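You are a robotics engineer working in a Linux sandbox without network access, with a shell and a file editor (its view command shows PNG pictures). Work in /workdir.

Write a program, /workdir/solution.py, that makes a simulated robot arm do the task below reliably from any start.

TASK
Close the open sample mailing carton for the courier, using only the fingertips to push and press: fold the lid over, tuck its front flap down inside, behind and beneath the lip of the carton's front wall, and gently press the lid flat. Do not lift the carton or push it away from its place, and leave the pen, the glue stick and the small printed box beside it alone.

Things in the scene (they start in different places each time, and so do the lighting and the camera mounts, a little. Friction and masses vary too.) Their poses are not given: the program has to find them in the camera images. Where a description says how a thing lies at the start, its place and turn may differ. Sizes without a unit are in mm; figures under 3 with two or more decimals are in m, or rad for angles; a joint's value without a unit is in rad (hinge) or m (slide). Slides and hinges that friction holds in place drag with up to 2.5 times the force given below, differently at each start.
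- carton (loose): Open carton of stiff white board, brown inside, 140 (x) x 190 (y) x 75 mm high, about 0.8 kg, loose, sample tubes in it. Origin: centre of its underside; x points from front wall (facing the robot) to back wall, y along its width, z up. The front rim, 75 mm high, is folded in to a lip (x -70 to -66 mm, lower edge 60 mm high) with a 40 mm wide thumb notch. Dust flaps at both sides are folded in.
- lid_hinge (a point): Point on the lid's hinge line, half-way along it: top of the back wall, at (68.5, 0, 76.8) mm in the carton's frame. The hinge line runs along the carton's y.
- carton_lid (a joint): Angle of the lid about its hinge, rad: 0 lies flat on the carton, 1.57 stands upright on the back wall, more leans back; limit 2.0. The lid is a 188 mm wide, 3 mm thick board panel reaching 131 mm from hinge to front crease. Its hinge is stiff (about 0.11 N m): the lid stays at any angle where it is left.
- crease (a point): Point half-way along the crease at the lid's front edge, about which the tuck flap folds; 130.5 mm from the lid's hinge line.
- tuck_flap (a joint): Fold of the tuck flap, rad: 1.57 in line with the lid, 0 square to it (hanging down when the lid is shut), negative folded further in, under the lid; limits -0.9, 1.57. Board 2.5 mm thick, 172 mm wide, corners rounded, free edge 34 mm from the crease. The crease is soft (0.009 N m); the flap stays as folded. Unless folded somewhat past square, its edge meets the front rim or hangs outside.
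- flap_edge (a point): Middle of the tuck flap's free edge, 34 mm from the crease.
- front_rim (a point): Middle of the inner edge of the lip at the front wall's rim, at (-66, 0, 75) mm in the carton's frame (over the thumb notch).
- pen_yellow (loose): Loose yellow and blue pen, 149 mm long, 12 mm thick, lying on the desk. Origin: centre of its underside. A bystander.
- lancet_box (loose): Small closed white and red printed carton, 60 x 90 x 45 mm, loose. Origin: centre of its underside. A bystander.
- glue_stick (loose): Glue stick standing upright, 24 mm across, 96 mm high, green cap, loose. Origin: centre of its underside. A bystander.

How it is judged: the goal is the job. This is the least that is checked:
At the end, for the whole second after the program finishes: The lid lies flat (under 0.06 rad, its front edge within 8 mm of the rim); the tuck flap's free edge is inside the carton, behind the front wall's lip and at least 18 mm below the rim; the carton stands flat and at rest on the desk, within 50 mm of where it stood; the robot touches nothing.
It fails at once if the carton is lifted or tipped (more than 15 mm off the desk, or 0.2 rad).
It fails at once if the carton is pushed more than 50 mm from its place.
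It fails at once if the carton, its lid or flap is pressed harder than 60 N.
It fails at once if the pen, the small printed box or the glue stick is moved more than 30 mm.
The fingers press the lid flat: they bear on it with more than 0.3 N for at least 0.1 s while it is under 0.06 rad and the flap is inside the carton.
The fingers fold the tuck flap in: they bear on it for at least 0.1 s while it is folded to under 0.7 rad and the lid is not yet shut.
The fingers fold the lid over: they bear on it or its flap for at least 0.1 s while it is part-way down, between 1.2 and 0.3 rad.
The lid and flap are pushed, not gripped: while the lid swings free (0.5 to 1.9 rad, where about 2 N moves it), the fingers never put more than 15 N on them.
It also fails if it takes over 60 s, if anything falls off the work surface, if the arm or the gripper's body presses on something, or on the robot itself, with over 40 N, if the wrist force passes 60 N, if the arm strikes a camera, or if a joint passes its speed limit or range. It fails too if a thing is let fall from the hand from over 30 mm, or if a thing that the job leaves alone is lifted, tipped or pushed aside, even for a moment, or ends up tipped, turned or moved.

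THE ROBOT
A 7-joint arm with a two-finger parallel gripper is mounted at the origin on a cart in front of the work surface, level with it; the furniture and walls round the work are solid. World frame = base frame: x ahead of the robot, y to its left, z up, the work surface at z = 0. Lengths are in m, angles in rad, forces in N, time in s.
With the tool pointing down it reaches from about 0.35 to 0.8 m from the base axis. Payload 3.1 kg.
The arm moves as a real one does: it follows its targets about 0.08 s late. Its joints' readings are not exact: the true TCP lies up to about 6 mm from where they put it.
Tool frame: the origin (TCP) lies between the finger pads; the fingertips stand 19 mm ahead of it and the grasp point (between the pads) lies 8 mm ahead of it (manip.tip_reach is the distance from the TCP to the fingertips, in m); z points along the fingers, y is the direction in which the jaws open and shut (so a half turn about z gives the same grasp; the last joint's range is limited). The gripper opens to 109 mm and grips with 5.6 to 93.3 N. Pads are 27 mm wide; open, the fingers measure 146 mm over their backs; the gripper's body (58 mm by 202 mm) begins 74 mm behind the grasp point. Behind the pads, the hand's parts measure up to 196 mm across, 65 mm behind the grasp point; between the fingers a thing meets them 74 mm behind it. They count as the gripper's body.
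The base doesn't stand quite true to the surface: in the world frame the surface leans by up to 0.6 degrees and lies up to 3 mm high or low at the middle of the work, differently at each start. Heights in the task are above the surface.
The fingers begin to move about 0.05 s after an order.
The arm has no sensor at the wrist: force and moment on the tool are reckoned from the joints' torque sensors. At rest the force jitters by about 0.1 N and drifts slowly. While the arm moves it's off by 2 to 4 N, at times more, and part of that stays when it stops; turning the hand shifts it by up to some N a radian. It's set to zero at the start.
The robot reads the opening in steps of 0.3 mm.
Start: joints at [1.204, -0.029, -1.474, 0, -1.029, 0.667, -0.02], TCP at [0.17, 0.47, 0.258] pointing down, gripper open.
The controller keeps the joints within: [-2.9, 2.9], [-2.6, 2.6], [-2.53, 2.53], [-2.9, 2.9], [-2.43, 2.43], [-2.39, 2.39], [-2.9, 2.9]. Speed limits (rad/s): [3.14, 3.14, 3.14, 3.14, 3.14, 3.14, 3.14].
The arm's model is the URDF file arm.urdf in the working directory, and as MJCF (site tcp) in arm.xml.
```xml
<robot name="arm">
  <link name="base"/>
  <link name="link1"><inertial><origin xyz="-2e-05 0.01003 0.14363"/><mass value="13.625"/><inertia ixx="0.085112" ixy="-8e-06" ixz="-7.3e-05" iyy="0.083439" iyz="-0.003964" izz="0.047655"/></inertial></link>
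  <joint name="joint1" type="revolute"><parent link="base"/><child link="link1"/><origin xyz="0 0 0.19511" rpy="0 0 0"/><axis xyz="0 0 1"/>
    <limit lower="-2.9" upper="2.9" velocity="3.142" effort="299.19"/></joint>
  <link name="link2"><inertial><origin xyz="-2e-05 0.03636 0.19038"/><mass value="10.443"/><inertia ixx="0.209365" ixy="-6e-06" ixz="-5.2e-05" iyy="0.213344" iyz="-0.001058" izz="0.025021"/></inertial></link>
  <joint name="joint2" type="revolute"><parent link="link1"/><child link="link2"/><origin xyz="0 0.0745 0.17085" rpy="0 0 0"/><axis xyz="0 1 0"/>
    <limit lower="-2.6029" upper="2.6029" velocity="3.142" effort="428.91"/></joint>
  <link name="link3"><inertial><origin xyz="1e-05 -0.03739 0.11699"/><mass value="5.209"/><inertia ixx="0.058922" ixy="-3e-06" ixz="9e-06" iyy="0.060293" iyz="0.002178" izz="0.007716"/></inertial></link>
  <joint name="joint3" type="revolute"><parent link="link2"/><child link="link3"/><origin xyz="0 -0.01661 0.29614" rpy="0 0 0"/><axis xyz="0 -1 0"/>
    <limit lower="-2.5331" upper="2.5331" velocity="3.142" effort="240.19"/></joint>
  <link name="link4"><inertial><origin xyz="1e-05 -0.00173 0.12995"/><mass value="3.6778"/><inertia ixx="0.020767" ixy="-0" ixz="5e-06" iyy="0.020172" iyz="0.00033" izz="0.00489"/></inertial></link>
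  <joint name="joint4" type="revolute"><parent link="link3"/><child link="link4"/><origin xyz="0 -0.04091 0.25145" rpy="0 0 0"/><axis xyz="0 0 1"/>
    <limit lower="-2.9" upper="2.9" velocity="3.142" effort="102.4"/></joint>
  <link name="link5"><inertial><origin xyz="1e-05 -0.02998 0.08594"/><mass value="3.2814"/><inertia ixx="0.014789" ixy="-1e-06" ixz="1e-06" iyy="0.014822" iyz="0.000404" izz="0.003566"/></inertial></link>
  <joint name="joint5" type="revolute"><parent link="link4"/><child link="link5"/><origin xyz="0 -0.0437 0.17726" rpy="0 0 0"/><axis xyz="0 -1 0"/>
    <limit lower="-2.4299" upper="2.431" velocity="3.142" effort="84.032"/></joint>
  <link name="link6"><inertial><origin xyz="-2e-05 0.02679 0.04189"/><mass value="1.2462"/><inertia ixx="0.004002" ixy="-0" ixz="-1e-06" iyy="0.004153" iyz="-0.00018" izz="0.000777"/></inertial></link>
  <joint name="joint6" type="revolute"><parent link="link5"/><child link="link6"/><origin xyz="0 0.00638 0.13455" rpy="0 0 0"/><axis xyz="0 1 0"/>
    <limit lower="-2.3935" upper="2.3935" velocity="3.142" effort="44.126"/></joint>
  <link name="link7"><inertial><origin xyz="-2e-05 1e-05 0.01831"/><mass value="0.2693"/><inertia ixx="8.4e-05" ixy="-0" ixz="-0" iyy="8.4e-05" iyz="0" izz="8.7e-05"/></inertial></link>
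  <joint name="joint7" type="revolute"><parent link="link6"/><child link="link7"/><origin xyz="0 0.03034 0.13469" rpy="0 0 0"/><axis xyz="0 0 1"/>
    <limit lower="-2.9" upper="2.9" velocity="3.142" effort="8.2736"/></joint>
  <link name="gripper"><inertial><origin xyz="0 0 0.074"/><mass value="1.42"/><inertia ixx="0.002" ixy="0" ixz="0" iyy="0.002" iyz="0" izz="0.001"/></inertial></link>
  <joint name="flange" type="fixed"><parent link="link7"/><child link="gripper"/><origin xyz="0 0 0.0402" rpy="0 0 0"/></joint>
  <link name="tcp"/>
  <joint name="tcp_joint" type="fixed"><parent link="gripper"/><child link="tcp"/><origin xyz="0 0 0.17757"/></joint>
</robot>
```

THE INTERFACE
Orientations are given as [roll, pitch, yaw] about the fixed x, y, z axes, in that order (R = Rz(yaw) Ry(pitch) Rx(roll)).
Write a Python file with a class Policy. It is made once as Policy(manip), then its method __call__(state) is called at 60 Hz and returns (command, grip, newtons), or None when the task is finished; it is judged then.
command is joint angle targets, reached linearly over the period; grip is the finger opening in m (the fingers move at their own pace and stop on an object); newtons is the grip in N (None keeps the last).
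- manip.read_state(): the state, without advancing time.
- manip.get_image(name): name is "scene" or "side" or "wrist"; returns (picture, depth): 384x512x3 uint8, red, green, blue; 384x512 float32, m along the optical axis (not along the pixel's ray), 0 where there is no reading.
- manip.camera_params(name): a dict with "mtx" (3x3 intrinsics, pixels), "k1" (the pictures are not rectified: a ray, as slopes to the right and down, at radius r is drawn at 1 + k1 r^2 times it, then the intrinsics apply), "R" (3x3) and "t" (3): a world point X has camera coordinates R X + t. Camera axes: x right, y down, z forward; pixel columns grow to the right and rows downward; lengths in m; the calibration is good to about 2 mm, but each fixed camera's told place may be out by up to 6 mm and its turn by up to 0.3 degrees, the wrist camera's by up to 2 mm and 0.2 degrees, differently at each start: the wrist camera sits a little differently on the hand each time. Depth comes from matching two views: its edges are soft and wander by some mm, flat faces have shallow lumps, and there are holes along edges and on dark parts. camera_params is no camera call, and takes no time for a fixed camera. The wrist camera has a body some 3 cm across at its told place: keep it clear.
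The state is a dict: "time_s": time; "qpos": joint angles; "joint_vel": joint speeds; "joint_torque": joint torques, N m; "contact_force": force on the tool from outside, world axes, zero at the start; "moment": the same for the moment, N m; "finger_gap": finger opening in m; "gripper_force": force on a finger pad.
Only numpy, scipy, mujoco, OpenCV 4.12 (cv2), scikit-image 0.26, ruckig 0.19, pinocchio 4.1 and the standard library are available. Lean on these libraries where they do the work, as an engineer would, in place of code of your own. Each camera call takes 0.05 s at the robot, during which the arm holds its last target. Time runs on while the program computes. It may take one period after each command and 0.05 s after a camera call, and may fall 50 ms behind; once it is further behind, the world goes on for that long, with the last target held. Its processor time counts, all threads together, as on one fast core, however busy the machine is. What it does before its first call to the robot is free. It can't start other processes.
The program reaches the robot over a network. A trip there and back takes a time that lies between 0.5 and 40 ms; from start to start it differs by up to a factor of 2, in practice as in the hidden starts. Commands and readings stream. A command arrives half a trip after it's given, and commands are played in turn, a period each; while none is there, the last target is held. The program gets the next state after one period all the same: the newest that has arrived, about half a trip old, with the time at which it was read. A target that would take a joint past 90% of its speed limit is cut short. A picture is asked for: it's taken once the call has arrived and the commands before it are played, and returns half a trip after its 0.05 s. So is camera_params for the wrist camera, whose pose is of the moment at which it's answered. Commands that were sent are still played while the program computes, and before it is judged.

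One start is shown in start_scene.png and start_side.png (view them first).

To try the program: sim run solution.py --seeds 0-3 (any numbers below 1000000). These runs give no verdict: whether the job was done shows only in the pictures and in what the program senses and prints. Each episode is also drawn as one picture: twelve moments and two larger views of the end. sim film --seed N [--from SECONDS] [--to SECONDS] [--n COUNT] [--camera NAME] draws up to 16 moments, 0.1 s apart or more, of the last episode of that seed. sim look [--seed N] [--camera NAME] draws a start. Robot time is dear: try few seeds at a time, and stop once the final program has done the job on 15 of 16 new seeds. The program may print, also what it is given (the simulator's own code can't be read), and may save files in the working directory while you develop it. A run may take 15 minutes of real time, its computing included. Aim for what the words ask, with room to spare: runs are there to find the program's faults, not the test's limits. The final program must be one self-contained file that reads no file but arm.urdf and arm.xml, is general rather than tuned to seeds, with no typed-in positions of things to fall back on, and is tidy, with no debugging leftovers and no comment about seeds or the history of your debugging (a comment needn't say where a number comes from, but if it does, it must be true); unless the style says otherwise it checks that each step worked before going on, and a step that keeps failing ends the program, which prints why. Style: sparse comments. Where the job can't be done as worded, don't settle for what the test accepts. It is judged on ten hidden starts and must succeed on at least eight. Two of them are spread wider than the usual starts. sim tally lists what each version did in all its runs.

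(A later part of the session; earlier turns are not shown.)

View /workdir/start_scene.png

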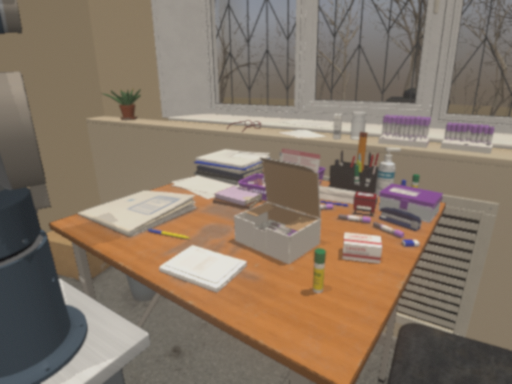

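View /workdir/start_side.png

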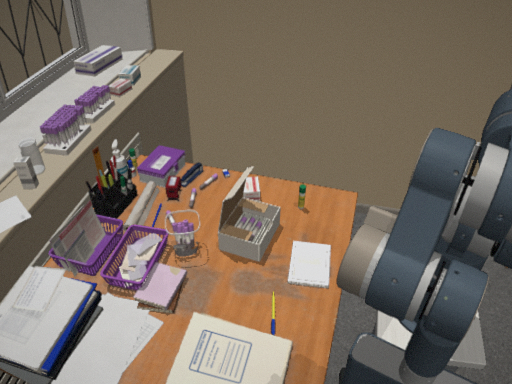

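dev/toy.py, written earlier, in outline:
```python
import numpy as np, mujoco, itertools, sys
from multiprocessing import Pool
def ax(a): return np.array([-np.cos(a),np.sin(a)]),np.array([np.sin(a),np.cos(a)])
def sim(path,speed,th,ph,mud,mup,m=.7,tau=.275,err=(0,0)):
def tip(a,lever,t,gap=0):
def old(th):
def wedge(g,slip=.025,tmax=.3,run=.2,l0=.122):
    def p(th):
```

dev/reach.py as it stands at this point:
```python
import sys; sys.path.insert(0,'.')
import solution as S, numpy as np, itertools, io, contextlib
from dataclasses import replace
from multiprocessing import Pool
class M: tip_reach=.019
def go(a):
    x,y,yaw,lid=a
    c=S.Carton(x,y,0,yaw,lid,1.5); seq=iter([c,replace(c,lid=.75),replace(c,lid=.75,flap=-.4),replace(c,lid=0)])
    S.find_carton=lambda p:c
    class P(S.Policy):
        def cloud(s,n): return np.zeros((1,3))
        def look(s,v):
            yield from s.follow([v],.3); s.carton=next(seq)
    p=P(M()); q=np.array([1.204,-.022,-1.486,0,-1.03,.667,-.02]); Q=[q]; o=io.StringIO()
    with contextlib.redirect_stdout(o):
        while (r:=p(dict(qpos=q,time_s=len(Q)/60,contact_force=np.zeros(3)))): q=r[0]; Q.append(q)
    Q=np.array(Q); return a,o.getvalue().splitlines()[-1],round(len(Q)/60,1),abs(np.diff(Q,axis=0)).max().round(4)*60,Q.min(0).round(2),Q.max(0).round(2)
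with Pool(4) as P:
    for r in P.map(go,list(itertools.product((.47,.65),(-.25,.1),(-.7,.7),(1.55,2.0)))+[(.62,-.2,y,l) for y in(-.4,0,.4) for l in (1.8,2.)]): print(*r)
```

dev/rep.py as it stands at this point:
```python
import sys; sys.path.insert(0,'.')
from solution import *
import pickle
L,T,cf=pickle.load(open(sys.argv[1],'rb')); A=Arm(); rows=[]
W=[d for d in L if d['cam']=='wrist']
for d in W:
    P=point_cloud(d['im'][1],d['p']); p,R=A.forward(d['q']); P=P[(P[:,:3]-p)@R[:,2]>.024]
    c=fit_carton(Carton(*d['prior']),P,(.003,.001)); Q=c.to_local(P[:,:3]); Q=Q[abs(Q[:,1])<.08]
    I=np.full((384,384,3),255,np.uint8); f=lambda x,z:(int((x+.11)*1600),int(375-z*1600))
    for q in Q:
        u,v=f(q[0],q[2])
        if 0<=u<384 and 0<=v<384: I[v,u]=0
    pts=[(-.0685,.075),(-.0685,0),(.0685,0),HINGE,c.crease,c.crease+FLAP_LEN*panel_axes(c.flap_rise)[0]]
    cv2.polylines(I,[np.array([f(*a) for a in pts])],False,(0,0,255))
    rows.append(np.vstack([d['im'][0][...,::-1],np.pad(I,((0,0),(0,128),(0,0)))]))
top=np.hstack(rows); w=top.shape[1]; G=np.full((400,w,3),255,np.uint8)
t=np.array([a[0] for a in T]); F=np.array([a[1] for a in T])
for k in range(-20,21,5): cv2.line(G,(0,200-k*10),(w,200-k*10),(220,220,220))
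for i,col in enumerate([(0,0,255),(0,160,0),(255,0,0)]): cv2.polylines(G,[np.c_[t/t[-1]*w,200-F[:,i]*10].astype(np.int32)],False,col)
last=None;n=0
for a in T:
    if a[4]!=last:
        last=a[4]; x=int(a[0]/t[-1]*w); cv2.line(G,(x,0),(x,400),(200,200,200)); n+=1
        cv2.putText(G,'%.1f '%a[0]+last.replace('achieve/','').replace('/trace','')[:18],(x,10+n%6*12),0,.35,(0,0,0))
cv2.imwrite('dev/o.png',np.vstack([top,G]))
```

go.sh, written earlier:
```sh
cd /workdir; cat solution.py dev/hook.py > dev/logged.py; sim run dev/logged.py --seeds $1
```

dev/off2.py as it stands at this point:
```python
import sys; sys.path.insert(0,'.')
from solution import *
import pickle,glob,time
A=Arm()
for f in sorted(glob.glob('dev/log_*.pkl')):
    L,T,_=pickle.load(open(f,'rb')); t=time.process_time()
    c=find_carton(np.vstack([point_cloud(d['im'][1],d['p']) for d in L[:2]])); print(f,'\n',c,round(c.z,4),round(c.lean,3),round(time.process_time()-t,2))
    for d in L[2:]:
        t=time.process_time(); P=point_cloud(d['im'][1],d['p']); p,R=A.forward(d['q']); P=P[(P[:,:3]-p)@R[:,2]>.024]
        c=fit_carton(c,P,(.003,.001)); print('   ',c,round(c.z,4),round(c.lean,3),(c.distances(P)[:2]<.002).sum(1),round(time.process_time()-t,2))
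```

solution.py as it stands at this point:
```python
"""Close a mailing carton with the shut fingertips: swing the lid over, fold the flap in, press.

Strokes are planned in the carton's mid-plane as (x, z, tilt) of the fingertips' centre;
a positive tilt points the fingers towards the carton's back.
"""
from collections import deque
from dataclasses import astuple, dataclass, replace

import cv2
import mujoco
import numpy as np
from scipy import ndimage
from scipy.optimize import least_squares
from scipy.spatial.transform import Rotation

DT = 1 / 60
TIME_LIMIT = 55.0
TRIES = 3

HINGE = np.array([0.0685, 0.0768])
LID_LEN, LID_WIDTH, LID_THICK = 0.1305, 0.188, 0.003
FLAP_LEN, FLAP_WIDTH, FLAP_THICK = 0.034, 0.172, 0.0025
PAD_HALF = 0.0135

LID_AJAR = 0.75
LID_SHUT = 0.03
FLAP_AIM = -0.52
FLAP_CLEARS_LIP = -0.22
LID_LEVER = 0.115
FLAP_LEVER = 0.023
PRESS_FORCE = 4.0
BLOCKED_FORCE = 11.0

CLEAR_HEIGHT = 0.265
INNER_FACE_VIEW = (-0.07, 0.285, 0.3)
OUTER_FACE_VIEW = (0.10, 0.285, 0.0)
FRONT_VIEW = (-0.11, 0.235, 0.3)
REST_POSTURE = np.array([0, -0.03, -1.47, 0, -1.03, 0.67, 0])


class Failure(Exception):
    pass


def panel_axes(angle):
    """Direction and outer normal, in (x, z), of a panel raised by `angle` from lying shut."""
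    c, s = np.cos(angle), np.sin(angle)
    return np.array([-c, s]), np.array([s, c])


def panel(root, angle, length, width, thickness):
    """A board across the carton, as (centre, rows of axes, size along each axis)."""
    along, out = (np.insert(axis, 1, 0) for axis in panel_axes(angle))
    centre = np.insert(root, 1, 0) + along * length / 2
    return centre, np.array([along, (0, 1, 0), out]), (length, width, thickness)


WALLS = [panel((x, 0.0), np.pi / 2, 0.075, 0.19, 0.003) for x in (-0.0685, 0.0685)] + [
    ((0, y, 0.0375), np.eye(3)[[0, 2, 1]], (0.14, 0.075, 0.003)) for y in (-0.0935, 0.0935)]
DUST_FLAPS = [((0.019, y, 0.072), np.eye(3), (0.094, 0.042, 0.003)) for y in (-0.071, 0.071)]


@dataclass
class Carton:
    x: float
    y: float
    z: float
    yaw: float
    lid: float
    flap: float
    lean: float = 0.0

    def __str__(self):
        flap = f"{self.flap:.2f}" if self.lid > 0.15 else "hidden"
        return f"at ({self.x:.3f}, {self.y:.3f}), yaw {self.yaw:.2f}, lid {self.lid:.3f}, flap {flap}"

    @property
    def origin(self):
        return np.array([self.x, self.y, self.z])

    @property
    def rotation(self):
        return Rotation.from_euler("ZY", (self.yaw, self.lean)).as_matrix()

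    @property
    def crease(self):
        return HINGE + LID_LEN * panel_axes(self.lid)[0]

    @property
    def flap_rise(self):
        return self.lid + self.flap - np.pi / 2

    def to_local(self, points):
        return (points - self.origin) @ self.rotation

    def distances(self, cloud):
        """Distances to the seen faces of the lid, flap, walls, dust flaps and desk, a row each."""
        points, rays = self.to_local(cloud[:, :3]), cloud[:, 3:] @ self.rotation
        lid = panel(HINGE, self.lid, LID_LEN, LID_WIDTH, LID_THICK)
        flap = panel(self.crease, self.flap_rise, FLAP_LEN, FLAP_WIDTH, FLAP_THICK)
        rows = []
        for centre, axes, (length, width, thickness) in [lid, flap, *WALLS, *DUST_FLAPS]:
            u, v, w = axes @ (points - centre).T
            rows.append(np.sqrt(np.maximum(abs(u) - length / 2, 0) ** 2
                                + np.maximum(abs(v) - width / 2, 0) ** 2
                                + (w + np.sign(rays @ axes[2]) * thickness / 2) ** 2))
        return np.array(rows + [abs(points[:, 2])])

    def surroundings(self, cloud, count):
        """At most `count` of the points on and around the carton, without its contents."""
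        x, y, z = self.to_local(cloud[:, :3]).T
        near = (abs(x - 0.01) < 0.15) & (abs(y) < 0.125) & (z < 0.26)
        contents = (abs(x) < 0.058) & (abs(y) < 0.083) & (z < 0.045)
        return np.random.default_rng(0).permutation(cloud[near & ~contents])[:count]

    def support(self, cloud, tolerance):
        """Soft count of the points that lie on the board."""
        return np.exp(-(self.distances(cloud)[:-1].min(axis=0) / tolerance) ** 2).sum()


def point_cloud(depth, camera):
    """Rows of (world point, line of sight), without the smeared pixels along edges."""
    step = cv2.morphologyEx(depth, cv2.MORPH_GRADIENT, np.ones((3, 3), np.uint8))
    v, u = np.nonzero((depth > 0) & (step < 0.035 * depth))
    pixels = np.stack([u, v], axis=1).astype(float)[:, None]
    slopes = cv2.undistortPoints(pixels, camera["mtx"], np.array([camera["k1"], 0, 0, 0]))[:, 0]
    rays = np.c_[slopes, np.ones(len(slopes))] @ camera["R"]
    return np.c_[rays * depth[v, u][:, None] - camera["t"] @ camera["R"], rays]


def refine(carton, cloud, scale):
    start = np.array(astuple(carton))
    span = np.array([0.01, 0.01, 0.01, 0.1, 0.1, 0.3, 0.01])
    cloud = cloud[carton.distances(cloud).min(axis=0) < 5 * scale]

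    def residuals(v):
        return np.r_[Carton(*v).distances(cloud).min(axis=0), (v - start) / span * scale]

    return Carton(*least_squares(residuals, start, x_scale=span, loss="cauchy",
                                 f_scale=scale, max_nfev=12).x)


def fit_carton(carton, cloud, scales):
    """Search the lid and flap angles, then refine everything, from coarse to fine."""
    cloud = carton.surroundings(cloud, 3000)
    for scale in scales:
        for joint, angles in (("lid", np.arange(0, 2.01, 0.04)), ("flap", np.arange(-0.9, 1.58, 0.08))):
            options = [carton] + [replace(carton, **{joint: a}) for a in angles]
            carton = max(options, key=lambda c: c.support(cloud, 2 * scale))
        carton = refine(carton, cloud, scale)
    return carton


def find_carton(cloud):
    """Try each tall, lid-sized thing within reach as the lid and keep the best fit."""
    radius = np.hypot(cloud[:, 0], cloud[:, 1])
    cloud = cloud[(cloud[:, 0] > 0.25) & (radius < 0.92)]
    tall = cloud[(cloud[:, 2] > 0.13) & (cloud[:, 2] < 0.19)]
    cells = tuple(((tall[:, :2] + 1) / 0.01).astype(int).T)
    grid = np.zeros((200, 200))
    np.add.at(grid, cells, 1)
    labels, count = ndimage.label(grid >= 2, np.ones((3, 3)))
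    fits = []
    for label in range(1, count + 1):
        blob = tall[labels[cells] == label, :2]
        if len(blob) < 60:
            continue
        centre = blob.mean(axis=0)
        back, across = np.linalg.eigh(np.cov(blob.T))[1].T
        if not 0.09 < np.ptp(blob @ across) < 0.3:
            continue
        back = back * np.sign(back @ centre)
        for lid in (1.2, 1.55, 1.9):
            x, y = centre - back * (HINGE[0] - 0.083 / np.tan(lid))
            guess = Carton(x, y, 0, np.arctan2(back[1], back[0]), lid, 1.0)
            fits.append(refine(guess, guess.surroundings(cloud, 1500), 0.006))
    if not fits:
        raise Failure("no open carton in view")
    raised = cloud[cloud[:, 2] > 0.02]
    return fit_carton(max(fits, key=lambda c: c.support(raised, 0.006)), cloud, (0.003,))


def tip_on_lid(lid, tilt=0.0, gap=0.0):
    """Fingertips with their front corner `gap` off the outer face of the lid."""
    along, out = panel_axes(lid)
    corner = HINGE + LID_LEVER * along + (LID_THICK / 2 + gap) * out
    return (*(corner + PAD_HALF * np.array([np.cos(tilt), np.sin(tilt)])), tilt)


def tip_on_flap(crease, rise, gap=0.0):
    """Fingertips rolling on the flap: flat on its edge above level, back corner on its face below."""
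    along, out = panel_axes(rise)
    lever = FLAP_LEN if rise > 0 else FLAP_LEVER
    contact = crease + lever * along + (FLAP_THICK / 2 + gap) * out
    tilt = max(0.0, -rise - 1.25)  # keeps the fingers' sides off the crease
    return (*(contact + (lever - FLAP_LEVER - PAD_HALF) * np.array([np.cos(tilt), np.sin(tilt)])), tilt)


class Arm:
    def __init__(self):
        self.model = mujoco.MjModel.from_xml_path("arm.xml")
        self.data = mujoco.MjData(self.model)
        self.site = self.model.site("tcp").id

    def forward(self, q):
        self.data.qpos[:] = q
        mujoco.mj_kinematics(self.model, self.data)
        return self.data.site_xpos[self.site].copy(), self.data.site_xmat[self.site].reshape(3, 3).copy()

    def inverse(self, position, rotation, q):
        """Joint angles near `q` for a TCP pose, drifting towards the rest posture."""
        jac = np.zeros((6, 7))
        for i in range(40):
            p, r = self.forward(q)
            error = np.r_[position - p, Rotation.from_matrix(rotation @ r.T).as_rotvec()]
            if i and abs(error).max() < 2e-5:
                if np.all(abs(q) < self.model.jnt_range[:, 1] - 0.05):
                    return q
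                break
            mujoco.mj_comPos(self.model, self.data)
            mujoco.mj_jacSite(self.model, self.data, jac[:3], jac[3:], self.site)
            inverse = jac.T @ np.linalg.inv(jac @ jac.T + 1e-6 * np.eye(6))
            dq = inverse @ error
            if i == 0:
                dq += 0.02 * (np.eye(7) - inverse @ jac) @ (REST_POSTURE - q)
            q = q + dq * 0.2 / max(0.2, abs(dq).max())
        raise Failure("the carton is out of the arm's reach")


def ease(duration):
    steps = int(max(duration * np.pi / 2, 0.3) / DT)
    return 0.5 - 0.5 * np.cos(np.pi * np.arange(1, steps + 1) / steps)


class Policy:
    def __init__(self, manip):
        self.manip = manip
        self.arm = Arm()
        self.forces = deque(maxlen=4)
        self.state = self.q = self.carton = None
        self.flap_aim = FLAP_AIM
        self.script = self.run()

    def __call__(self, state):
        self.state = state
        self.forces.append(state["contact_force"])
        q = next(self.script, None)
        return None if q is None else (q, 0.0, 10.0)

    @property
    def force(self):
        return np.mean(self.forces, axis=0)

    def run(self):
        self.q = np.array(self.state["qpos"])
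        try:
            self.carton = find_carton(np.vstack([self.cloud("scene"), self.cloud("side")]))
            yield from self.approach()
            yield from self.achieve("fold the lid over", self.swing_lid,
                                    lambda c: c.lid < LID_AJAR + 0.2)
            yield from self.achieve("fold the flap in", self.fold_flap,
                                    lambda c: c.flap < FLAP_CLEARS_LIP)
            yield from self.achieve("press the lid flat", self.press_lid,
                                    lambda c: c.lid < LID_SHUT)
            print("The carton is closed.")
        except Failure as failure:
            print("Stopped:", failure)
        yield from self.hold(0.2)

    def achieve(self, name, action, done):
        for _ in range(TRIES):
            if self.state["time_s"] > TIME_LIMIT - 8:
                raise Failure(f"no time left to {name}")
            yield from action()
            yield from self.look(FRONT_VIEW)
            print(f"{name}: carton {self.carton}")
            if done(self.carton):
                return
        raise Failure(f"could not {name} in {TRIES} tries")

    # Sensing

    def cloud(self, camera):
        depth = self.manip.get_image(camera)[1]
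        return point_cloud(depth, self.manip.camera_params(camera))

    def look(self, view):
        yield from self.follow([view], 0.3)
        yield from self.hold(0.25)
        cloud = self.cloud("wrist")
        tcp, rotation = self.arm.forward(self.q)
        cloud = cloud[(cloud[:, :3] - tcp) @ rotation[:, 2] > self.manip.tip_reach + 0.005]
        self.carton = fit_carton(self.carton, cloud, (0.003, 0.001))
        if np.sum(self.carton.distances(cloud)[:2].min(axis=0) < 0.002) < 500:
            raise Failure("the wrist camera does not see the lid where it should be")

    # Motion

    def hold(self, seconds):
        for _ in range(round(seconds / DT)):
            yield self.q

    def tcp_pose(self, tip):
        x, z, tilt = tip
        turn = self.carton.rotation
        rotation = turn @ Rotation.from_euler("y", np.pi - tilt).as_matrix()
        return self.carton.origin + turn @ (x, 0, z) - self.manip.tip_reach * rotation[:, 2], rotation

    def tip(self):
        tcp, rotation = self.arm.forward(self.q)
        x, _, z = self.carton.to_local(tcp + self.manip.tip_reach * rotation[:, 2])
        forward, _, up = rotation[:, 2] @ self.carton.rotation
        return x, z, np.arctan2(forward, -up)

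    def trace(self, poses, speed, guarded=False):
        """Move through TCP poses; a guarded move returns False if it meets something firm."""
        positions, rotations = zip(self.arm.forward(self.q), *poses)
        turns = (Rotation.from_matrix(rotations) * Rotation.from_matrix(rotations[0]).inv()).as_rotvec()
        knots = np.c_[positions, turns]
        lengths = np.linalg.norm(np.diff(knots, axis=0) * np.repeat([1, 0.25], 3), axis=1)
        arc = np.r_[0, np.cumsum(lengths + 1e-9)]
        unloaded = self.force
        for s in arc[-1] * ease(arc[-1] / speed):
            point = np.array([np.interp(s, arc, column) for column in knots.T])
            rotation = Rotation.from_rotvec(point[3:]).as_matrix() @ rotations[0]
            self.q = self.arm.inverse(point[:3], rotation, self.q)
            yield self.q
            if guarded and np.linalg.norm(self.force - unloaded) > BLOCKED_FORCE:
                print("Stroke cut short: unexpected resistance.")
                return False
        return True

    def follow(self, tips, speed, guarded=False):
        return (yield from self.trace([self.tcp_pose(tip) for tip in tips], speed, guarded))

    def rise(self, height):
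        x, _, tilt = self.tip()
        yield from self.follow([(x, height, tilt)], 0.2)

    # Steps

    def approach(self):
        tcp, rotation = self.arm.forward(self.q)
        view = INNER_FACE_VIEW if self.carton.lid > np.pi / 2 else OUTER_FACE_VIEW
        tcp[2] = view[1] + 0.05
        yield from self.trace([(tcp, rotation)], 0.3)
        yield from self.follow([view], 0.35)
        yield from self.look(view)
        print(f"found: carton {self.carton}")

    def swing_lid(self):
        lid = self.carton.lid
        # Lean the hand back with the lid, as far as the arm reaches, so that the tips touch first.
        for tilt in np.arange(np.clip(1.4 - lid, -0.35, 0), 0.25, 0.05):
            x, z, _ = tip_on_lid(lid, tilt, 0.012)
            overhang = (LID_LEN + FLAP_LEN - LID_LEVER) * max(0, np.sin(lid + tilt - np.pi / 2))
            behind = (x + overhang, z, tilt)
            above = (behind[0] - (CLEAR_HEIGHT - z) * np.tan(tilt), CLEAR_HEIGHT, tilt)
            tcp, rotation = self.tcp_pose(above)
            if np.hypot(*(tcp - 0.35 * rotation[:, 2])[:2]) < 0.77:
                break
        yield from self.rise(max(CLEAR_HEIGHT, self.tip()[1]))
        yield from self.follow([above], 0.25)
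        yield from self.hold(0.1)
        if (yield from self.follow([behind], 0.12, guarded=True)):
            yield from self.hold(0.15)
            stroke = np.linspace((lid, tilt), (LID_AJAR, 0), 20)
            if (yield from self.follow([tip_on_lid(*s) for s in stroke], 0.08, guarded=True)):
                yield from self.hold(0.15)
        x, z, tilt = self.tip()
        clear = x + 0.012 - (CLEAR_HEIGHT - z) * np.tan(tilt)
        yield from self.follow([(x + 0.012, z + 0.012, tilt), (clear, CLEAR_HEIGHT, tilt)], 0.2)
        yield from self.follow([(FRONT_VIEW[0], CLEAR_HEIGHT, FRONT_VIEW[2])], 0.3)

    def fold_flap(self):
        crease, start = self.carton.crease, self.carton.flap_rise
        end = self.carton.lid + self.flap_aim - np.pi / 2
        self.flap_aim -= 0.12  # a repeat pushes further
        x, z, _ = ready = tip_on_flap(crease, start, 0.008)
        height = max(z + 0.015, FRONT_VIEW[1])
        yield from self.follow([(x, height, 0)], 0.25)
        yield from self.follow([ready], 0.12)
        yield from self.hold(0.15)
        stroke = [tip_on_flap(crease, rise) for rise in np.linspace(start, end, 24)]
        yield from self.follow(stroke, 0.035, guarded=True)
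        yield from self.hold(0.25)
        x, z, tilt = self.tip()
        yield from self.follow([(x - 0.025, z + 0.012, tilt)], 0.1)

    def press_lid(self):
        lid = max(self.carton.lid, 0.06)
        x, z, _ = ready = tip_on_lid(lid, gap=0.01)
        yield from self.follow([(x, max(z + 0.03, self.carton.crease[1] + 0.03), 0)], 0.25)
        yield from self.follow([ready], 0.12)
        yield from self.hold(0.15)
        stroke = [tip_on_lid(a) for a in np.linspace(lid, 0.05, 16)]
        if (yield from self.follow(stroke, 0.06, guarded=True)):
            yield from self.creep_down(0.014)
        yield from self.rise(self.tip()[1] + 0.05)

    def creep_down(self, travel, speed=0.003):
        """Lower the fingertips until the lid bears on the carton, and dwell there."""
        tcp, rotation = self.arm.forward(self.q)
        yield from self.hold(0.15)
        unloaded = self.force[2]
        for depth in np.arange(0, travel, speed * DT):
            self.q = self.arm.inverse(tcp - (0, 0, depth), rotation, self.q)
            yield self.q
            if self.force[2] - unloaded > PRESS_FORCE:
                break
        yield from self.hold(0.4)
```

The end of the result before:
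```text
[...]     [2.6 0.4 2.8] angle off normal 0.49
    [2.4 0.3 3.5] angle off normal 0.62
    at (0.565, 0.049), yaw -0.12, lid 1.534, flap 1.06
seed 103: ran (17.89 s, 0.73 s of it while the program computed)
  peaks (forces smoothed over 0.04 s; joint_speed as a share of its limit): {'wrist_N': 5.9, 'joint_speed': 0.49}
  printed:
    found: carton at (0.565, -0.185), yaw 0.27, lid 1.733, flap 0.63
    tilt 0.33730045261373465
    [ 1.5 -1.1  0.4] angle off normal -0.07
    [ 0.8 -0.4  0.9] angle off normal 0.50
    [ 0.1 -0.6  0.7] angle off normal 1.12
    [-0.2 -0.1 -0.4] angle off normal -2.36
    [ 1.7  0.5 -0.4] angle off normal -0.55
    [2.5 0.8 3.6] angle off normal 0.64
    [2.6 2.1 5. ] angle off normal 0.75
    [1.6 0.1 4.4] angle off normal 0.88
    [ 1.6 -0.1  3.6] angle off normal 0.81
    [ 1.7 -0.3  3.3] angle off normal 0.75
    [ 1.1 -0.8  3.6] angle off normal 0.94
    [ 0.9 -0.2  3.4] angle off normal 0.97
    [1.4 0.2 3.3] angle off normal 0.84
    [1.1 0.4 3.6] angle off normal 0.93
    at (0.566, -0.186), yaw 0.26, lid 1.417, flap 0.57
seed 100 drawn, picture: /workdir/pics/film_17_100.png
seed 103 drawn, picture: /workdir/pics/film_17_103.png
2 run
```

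```bash
cd /workdir; cat > dev/toy2.py <<'E'
from toy import *
import toy
W=lambda **k:wedge(k.pop('g',.42),tmax=.45,**k)
toy.S.clear(); toy.S.update({'base .3':(W(),.3),'base .35':(W(),.35),'slip35':(W(slip=.035),.35),'run.28':(W(run=.28),.35),'run.28 slip35':(W(run=.28,slip=.035),.35),'g.48':(W(g=.48,run=.28,slip=.03),.35),'v.42':(W(run=.28,slip=.03),.42)})
print(' '*16,*['%-15s'%k for k in toy.S])
with Pool(4) as P:
    for a,r in P.map(job,list(itertools.product((1.55,1.74,1.85),(.2,.24),(.7,1.,1.4)))): print('%.2f %.2f %.1f  '%a,*['%4.0f %.2f %4.1f|'%x for x in r])
E
cd dev; OMP_NUM_THREADS=1 python3 toy2.py
```

```text
                 base .3         base .35        slip35          run.28          run.28 slip35   g.48            v.42           
1.55 0.20 0.7      0 0.76  3.7|    0 0.76  3.7|    0 0.76  3.7|    0 0.76  3.7|    0 0.76  3.7|    0 0.76  3.8|    0 0.76  3.8|
1.55 0.20 1.0      0 0.76  5.6|    0 0.76  5.7|    0 0.76  5.5|    0 0.76  5.7|    0 0.76  5.6|    0 0.76  5.7|    0 0.76  5.6|
1.55 0.20 1.4     -0 0.76  9.9|   -0 0.76 10.2|   -0 0.76 10.2|   -0 0.76  9.8|   -0 0.76 10.0|   -0 0.76 10.6|   -0 0.76  9.7|
1.55 0.24 0.7      0 0.76  3.7|    0 0.76  3.7|    0 0.76  3.7|    0 0.76  3.7|    0 0.76  3.7|    0 0.76  3.8|    0 0.76  3.8|
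1.55 0.24 1.0      0 0.76  5.6|    0 0.76  5.7|    0 0.76  5.5|    0 0.76  5.7|    0 0.76  5.6|    0 0.76  5.7|    0 0.76  5.6|
1.55 0.24 1.4     -0 0.76  9.9|   -0 0.76 10.2|   -0 0.76 10.2|   -0 0.76  9.8|   -0 0.76 10.0|   -0 0.76 10.6|   -0 0.76  9.7|
1.74 0.20 0.7     25 0.98  3.8|   16 0.89  3.6|   18 0.93  4.1|   15 0.87  3.6|   17 0.91  4.1|    9 0.83  3.8|   11 0.85  3.7|
1.74 0.20 1.0      6 0.80  5.0|    5 0.79  5.0|    4 0.80  5.2|    4 0.79  5.1|    4 0.79  5.3|    3 0.78  6.1|    3 0.78  5.2|
1.74 0.20 1.4      1 0.77  9.4|    1 0.76  9.5|    1 0.77  9.7|    1 0.76  9.5|    1 0.77  9.8|    1 0.76 11.4|    1 0.76  9.8|
1.74 0.24 0.7      1 0.77  3.3|    1 0.76  3.3|    1 0.77  3.7|    1 0.76  3.3|    1 0.77  3.7|    0 0.76  3.7|    1 0.76  3.5|
1.74 0.24 1.0      0 0.76  5.3|    0 0.76  5.2|    0 0.76  5.1|    0 0.76  5.2|    0 0.76  5.1|    0 0.76  6.2|    0 0.76  5.1|
1.74 0.24 1.4      0 0.76  9.7|    0 0.76  9.6|    0 0.76  9.6|    0 0.76  9.4|    0 0.76  9.6|    0 0.76 11.8|    0 0.76  9.6|
1.85 0.20 0.7     64 1.45  2.9|   58 1.39  3.0|   53 1.40  3.0|   57 1.37  3.0|   52 1.39  3.0|   51 1.33  3.4|   47 1.27  3.0|
1.85 0.20 1.0     59 1.39  4.4|   53 1.32  4.8|   50 1.35  4.8|   51 1.29  4.8|   47 1.31  4.9|   43 1.22  5.4|   34 1.10  5.1|
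1.85 0.20 1.4     50 1.27  7.9|   37 1.10  8.1|   34 1.12  8.9|   33 1.05  8.2|   31 1.08  8.8|   25 0.98  9.9|   21 0.95  8.9|
1.85 0.24 0.7     18 0.91  3.7|   13 0.86  3.5|   14 0.88  4.0|   11 0.85  3.5|   12 0.86  4.0|    8 0.83  3.7|    8 0.83  3.7|
1.85 0.24 1.0     10 0.84  4.6|    7 0.81  4.6|    7 0.82  4.9|    7 0.81  4.8|    6 0.81  4.9|    5 0.80  5.6|    5 0.80  5.0|
1.85 0.24 1.4      8 0.82  8.2|    6 0.80  8.5|    5 0.80  8.8|    5 0.79  8.3|    5 0.80  9.3|    4 0.79 10.3|    4 0.79  8.8|
```

```bash
cd /workdir; python3 - <<'E'
s=open('solution.py').read()
def rp(a,b):
    global s
    assert s.count(a)==1,a
    s=s.replace(a,b)
def between(a,b,new):
    global s
    i=s.index(a); j=s.index(b,i); s=s[:i]+new+s[j:]
between("def tip_on_lid(","def tip_on_flap",'''def tip_on_lid(lid, lever=PRESS_LEVER, tilt=0.0, gap=0.0):
    """Fingers touching the lid from outside: with their front corner, or their side on the crease."""
    along, out = panel_axes(lid)
    overhang = (LID_LEN - lever) * np.tan(max(0, lid + tilt - np.pi / 2))
    corner = HINGE + lever * along + (LID_THICK / 2 + overhang + gap) * out
    return (*(corner + PAD_HALF * np.array([np.cos(tilt), np.sin(tilt)])), tilt)


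''')
rp("LID_LEVER = 0.115\n","SWING_LEVERS = (0.122, 0.095)\nSWING_WEDGE = 0.45\nSWING_RUN_UP = 0.25\nPRESS_LEVER = 0.115\n")
rp("TRIES = 3\n","TRIES = 3\nMAX_JOINT_STEP = 2.3 * DT\n")
between("    def swing_lid(","    def fold_flap",'''    def swing_lid(self):
        """A slow, level push can slide the carton instead of turning a stiff hinge. So the fingers
        lean over the crease and slip down it, which loads the carton onto the desk, and move briskly."""
        lid = self.carton.lid
        tilt = np.clip(SWING_WEDGE + np.pi / 2 - lid, 0, 0.45)
        stroke = [tip_on_lid(a, np.interp(-a, (-lid - 0.05, -LID_AJAR), SWING_LEVERS), tilt)
                  for a in np.linspace(lid + SWING_RUN_UP, LID_AJAR, 25)]
        yield from self.rise(max(CLEAR_HEIGHT, self.tip()[1]))
        yield from self.follow([(stroke[0][0], CLEAR_HEIGHT, tilt)], 0.25)
        yield from self.hold(0.15)
        if (yield from self.follow(stroke[:1], 0.12, guarded=True)):
            yield from self.hold(0.15)
            yield from self.follow(stroke, 0.38)
            yield from self.hold(0.25)
        x, z, _ = self.tip()
        yield from self.follow([(x + 0.012, z + 0.012, tilt), (x + 0.012, CLEAR_HEIGHT, tilt)], 0.2)
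        yield from self.follow([(FRONT_VIEW[0], CLEAR_HEIGHT, FRONT_VIEW[2])], 0.3)

''')
rp('''            self.q = self.arm.inverse(point[:3], rotation, self.q)
            yield self.q
''','''            goal = self.arm.inverse(point[:3], rotation, self.q)
            periods = int(abs(goal - self.q).max() / MAX_JOINT_STEP) + 1
            for self.q in np.linspace(self.q, goal, periods + 1)[1:]:
                yield self.q
''')
rp("            for self.q in np.linspace(self.q, goal, periods + 1)[1:]:\n                yield self.q\n","            yield from np.linspace(self.q, goal, periods + 1)[1:]\n            self.q = goal\n")
between("        self.carton = fit_carton(self.carton, cloud, (0.003","    # Motion",'''        for slide in (0, 0.02, 0.04):
            x, y, _ = self.carton.origin - slide * self.carton.rotation[:, 0]
            fit = fit_carton(replace(self.carton, x=x, y=y), cloud, (0.003, 0.001))
            if fit.explains(cloud):
                self.carton = fit
                return
        raise Failure("the wrist camera's picture does not match the carton")

''')
rp('''

def point_cloud(''','''
    def explains(self, cloud):
        """Whether nearly all that is seen from the rim upwards lies on the board."""
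        x, y, z = self.to_local(cloud[:, :3]).T
        upper = cloud[(abs(x) < 0.12) & (abs(y) < 0.1) & (z > 0.065)]
        return len(upper) > 1000 and np.mean(self.distances(upper).min(axis=0) < 0.003) > 0.85


def point_cloud(''')
rp('''        crease, start = self.carton.crease, self.carton.flap_rise
''','''        if self.carton.lid < 0.3:
            raise Failure("the lid is too far down to fold the flap in")
        crease, start = self.carton.crease, self.carton.flap_rise
''')
rp("c.flap < FLAP_CLEARS_LIP)","c.lid > 0.2 and c.flap < FLAP_CLEARS_LIP)")
open('solution.py','w').write(s)
E
sed -i "s/(c.distances(P)\[:2\]<.002).sum(1)/c.explains(P),frac(c,P)/; s/^A=Arm()/A=Arm()\ndef frac(c,P):\n    x,y,z=c.to_local(P[:,:3]).T; U=P[(abs(x)<.12)\&(abs(y)<.1)\&(z>.065)]; return len(U),np.mean(c.distances(U).min(0)<.003).round(3)/" dev/off2.py
export OMP_NUM_THREADS=1; python3 dev/off2.py | grep -v dev/; python3 dev/reach.py | cut -c1-62
```

```text
 at (0.556, -0.054), yaw -0.33, lid 1.709, flap 1.40 0.0033 0.003 0.51
    at (0.552, -0.046), yaw -0.32, lid 1.710, flap 1.23 0.0038 0.007 True (15581, np.float64(0.998)) 0.41
    at (0.554, -0.046), yaw -0.33, lid 0.724, flap 1.23 0.0025 0.009 True (20294, np.float64(1.0)) 0.36
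    at (0.553, -0.047), yaw -0.33, lid 0.726, flap -0.28 0.0014 0.011 True (17892, np.float64(1.0)) 0.35
    at (0.552, -0.045), yaw -0.32, lid -0.000, flap hidden 0.0014 0.01 True (20220, np.float64(0.999)) 0.43
 at (0.562, -0.061), yaw 0.31, lid 1.440, flap 0.99 -0.001 0.018 0.44
    at (0.555, -0.052), yaw 0.32, lid 1.438, flap 0.90 -0.0002 0.022 True (9220, np.float64(0.997)) 0.4
 at (0.554, -0.155), yaw 0.06, lid 1.353, flap 0.93 -0.0036 -0.021 0.55
    at (0.544, -0.149), yaw 0.07, lid 1.338, flap 0.91 -0.0037 0.005 True (9014, np.float64(0.998)) 0.43
 at (0.575, -0.157), yaw -0.28, lid 1.603, flap 1.17 -0.0026 -0.005 0.57
    at (0.567, -0.157), yaw -0.28, lid 1.602, flap 1.08 -0.0027 0.013 True (10277, np.float64(0.997)) 0.32
    at (0.569, -0.157), yaw -0.28, lid 0.706, flap 1.10 -0.0043 0.009 True (21341, np.float64(1.0)) 0.38
    at (0.568, -0.157), yaw -0.28, lid 0.706, flap -0.42 -0.0053 0.011 True (17530, np.float64(1.0)) 0.37
    at (0.569, -0.157), yaw -0.28, lid 0.001, flap hidden -0.0051 0.01 True (20302, np.float64(1.0)) 0.41
 at (0.580, -0.108), yaw -0.30, lid 1.588, flap 0.99 -0.0006 0.005 0.47
    at (0.574, -0.105), yaw -0.28, lid 1.600, flap 0.86 0.0005 0.015 True (11333, np.float64(0.997)) 0.36
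    at (0.576, -0.104), yaw -0.27, lid 0.713, flap 0.86 -0.001 0.013 True (21441, np.float64(1.0)) 0.37
    at (0.575, -0.104), yaw -0.27, lid 0.714, flap -0.46 -0.0021 0.016 True (17024, np.float64(1.0)) 0.36
    at (0.575, -0.104), yaw -0.20, lid 0.002, flap hidden -0.0018 0.015 True (20448, np.float64(0.995)) 0.48
 at (0.554, -0.155), yaw 0.06, lid 1.353, flap 0.93 -0.0036 -0.021 0.52
    at (0.543, -0.154), yaw 0.07, lid 1.356, flap 0.74 -0.001 0.002 True (7464, np.float64(1.0)) 0.43
    at (0.545, -0.148), yaw 0.06, lid 0.755, flap 0.89 -0.005 0.001 True (21091, np.float64(1.0)) 0.37
    at (0.544, -0.148), yaw 0.07, lid 0.754, flap -0.50 -0.0061 0.002 True (16634, np.float64(1.0)) 0.36
    at (0.542, -0.147), yaw 0.07, lid 0.002, flap hidden -0.0057 0.001 True (20582, np.float64(0.999)) 0.51
 at (0.562, -0.061), yaw 0.31, lid 1.440, flap 0.99 -0.001 0.018 0.4
    at (0.555, -0.057), yaw 0.33, lid 1.462, flap 0.87 0.0023 0.016 True (9061, np.float64(1.0)) 0.37
    at (0.555, -0.052), yaw 0.32, lid 0.750, flap 0.89 -0.0015 0.019 True (20660, np.float64(1.0)) 0.31
    at (0.553, -0.050), yaw 0.32, lid 0.754, flap -0.54 -0.0024 0.019 True (16214, np.float64(0.999)) 0.31
    at (0.553, -0.050), yaw 0.29, lid -0.003, flap hidden -0.0023 0.019 True (19935, np.float64(0.999)) 0.45
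(0.47, -0.25, -0.7, 1.55) The carton is closed. 26.8 1.3980000
(0.47, -0.25, -0.7, 2.0) The carton is closed. 27.8 1.40400000
(0.47, -0.25, 0.7, 1.55) The carton is closed. 25.7 1.044 [-1.
(0.47, -0.25, 0.7, 2.0) The carton is closed. 27.6 1.548 [-1.0
(0.47, 0.1, -0.7, 1.55) The carton is closed. 25.7 1.218 [ 0.0
(0.47, 0.1, -0.7, 2.0) The carton is closed. 26.8 1.218 [-0.02
(0.47, 0.1, 0.7, 1.55) The carton is closed. 24.6 1.194 [-0.27
(0.47, 0.1, 0.7, 2.0) The carton is closed. 26.2 1.218 [-0.27 
(0.65, -0.25, -0.7, 1.55) The carton is closed. 27.1 1.9259999
(0.65, -0.25, -0.7, 2.0) Stopped: the carton is out of the arm
(0.65, -0.25, 0.7, 1.55) The carton is closed. 26.2 1.07999999
(0.65, -0.25, 0.7, 2.0) The carton is closed. 27.9 1.109999999
(0.65, 0.1, -0.7, 1.55) The carton is closed. 26.1 1.236 [ 0.0
(0.65, 0.1, -0.7, 2.0) The carton is closed. 27.2 1.218 [-0.01
(0.65, 0.1, 0.7, 1.55) The carton is closed. 25.2 1.518 [-0.16
(0.65, 0.1, 0.7, 2.0) The carton is closed. 26.7 1.566 [-0.16 
(0.62, -0.2, -0.4, 1.8) The carton is closed. 27.1 1.47 [-0.33
(0.62, -0.2, -0.4, 2.0) The carton is closed. 27.8 1.794 [-0.3
(0.62, -0.2, 0, 1.8) The carton is closed. 27.0 1.41 [-0.52 -0
(0.62, -0.2, 0, 2.0) The carton is closed. 27.6 1.71 [-0.52 -0
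(0.62, -0.2, 0.4, 1.8) The carton is closed. 27.0 1.14 [-0.68 
(0.62, -0.2, 0.4, 2.0) The carton is closed. 27.6 1.362 [-0.68
```

```bash
cd /workdir; sh dev/go.sh 100,102; python3 dev/rep.py $(ls -t dev/log_*|head -1)
```

View /workdir/dev/o.png

```text
seed 100: ran (26.27 s, 1.08 s of it while the program computed)
  peaks (forces smoothed over 0.04 s; joint_speed as a share of its limit): {'wrist_N': 7.73, 'joint_speed': 0.46}
  printed:
    found: carton at (0.578, 0.047), yaw -0.12, lid 1.738, flap 1.14
    fold the lid over: carton at (0.575, 0.049), yaw -0.10, lid 0.756, flap 1.13
    fold the flap in: carton at (0.574, 0.049), yaw -0.11, lid 0.757, flap -0.46
    press the lid flat: carton at (0.572, 0.049), yaw -0.03, lid -0.000, flap hidden
    The carton is closed.
    dev/log_19835805.pkl
seed 102: ran (25.62 s, 1.0 s of it while the program computed)
  peaks (forces smoothed over 0.04 s; joint_speed as a share of its limit): {'wrist_N': 9.34, 'joint_speed': 0.46}
  printed:
    found: carton at (0.557, -0.200), yaw -0.13, lid 1.649, flap 0.89
    fold the lid over: carton at (0.558, -0.200), yaw -0.13, lid 0.715, flap 0.94
    fold the flap in: carton at (0.558, -0.200), yaw -0.13, lid 0.717, flap -0.57
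    press the lid flat: carton at (0.557, -0.200), yaw -0.17, lid 0.003, flap hidden
    The carton is closed.
    dev/log_19830958.pkl
seed 100 drawn, picture: /workdir/pics/film_19_100.png
seed 102 drawn, picture: /workdir/pics/film_19_102.png
2 run
```

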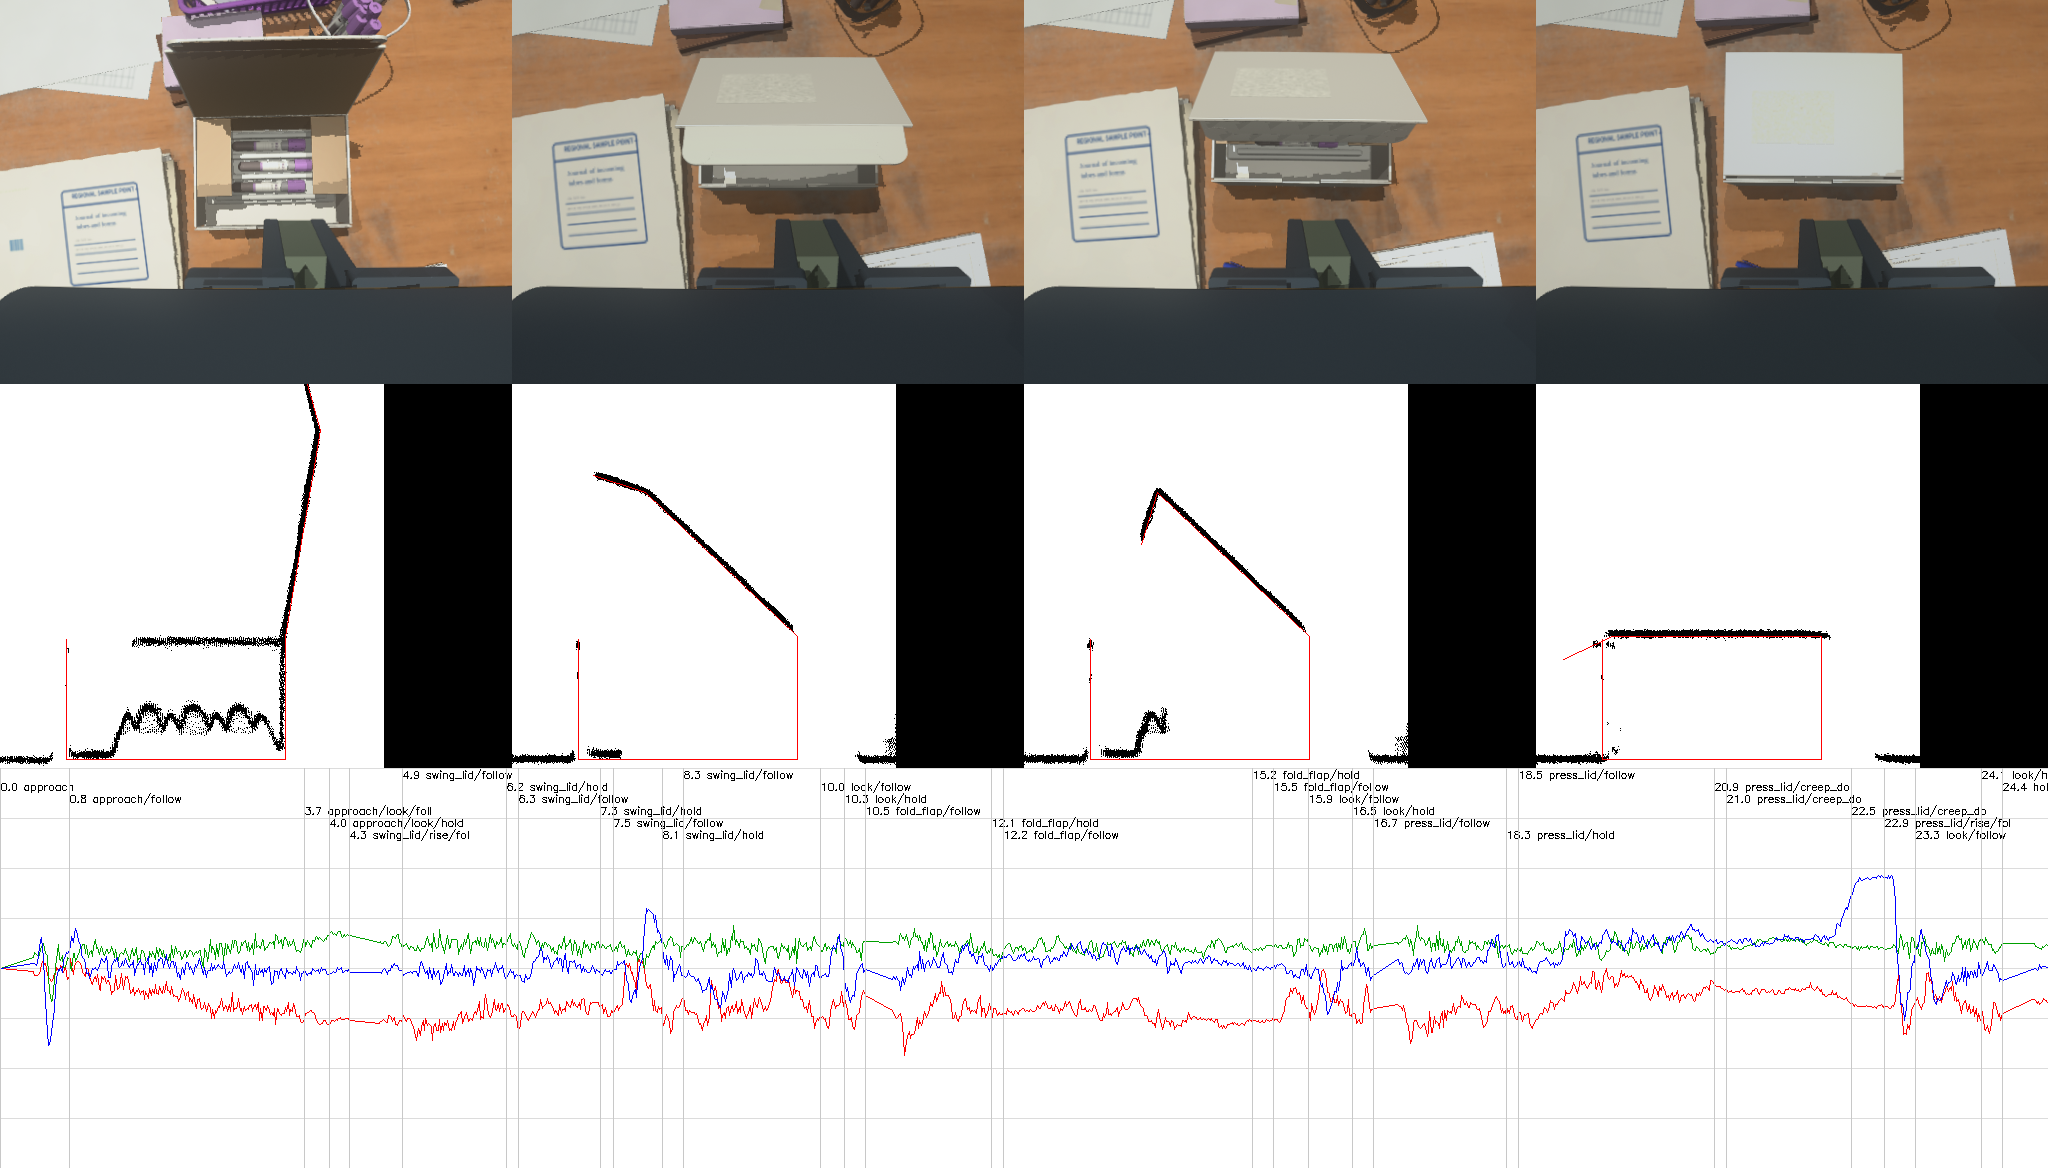

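```bash
cd /workdir; python3 - <<'E'
s=open('solution.py').read()
a='''            options = [carton] + [replace(carton, **{joint: a}) for a in angles]
            carton = max(options, key=lambda c: c.support(cloud, 2 * scale))
'''
b='''            best = max((replace(carton, **{joint: a}) for a in angles),
                       key=lambda c: c.support(cloud, 2 * scale))
            if best.support(cloud, 2 * scale) > 1.02 * carton.support(cloud, 2 * scale):
                carton = best
'''
assert a in s; open('solution.py','w').write(s.replace(a,b))
E
export OMP_NUM_THREADS=1; python3 dev/off2.py | grep -v dev/ | cut -c1-85
python3 - <<'E'
import pickle,numpy as np
for f in ('dev/log_19830958.pkl','dev/log_19835805.pkl'):
    L,T,_=pickle.load(open(f,'rb')); F=np.array([a[1] for a in T]); t=np.array([a[0] for a in T]); 
    for k in('swing_lid','fold_flap','press_lid'):
        m=np.array([k in a[4] for a in T]); D=np.linalg.norm(F[m]-np.median(F[m],0),axis=1); print(k,D.max().round(1),t[m][D.argmax()])
E
```

```text
 at (0.556, -0.054), yaw -0.33, lid 1.709, flap 1.40 0.0033 0.003 0.51
    at (0.552, -0.046), yaw -0.32, lid 1.710, flap 1.23 0.0038 0.007 True (15581, np.
    at (0.554, -0.046), yaw -0.33, lid 0.724, flap 1.23 0.0025 0.009 True (20294, np.
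    at (0.553, -0.047), yaw -0.33, lid 0.726, flap -0.28 0.0014 0.011 True (17892, np
    at (0.553, -0.046), yaw -0.34, lid -0.000, flap hidden 0.0014 0.01 True (20220, n
 at (0.562, -0.061), yaw 0.31, lid 1.440, flap 0.99 -0.001 0.018 0.42
    at (0.555, -0.052), yaw 0.32, lid 1.438, flap 0.90 -0.0002 0.022 True (9220, np.f
 at (0.554, -0.155), yaw 0.06, lid 1.353, flap 0.93 -0.0036 -0.021 0.49
    at (0.544, -0.149), yaw 0.07, lid 1.337, flap 0.91 -0.0037 0.005 True (9015, np.f
 at (0.575, -0.157), yaw -0.28, lid 1.603, flap 1.17 -0.0026 -0.005 0.47
    at (0.567, -0.157), yaw -0.28, lid 1.602, flap 1.08 -0.0027 0.013 True (10277, np
    at (0.569, -0.157), yaw -0.28, lid 0.706, flap 1.10 -0.0043 0.009 True (21341, np
    at (0.568, -0.157), yaw -0.28, lid 0.706, flap -0.42 -0.0053 0.011 True (17530, n
    at (0.569, -0.157), yaw -0.28, lid 0.001, flap hidden -0.0051 0.01 True (20302, n
 at (0.580, -0.108), yaw -0.30, lid 1.588, flap 0.99 -0.0006 0.005 0.47
    at (0.574, -0.105), yaw -0.28, lid 1.600, flap 0.86 0.0005 0.015 True (11333, np.
    at (0.576, -0.104), yaw -0.27, lid 0.713, flap 0.86 -0.001 0.013 True (21441, np.
    at (0.575, -0.104), yaw -0.27, lid 0.714, flap -0.46 -0.0021 0.016 True (17024, n
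    at (0.576, -0.103), yaw -0.26, lid 0.002, flap hidden -0.0018 0.015 True (20448, 
 at (0.554, -0.155), yaw 0.06, lid 1.353, flap 0.93 -0.0036 -0.021 0.51
    at (0.543, -0.154), yaw 0.07, lid 1.357, flap 0.81 -0.0011 0.002 True (7464, np.f
    at (0.545, -0.149), yaw 0.06, lid 0.754, flap 0.90 -0.0051 0.0 True (21091, np.fl
    at (0.545, -0.148), yaw 0.07, lid 0.754, flap -0.50 -0.0061 0.002 True (16634, np
    at (0.545, -0.147), yaw 0.07, lid 0.002, flap hidden -0.0057 0.0 True (20582, np.
 at (0.562, -0.061), yaw 0.31, lid 1.440, flap 0.99 -0.001 0.018 0.45
    at (0.555, -0.057), yaw 0.33, lid 1.462, flap 0.87 0.0023 0.016 True (9061, np.fl
    at (0.555, -0.052), yaw 0.32, lid 0.750, flap 0.89 -0.0015 0.019 True (20660, np.
    at (0.553, -0.050), yaw 0.32, lid 0.754, flap -0.54 -0.0024 0.019 True (16214, np
    at (0.554, -0.050), yaw 0.30, lid -0.003, flap hidden -0.0023 0.019 True (19935, 
 at (0.560, -0.209), yaw -0.14, lid 1.650, flap 0.81 -0.0002 -0.007 0.45
    at (0.557, -0.200), yaw -0.13, lid 1.649, flap 0.89 -0.007 0.006 True (13884, np.
    at (0.558, -0.200), yaw -0.13, lid 0.715, flap 0.94 -0.0079 0.01 True (22289, np.
    at (0.558, -0.200), yaw -0.13, lid 0.717, flap -0.57 -0.0087 0.012 True (16583, n
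    at (0.558, -0.199), yaw -0.14, lid 0.003, flap hidden -0.0083 0.011 True (20558, 
 at (0.590, 0.042), yaw -0.14, lid 1.728, flap 1.30 -0.0003 -0.005 0.53
    at (0.578, 0.047), yaw -0.12, lid 1.738, flap 1.14 -0.0018 0.007 True (18693, np.
    at (0.575, 0.049), yaw -0.10, lid 0.756, flap 1.13 -0.0025 0.011 True (20750, np.
    at (0.574, 0.049), yaw -0.11, lid 0.757, flap -0.46 -0.0037 0.014 True (16721, np
    at (0.571, 0.049), yaw -0.04, lid -0.000, flap hidden -0.0033 0.014 True (20409, 
swing_lid 7.5 8.4083
fold_flap 4.3 11.55
press_lid 8.7 22.0917
swing_lid 7.0 7.8667
fold_flap 4.9 11.0167
press_lid 8.6 23.1917
```

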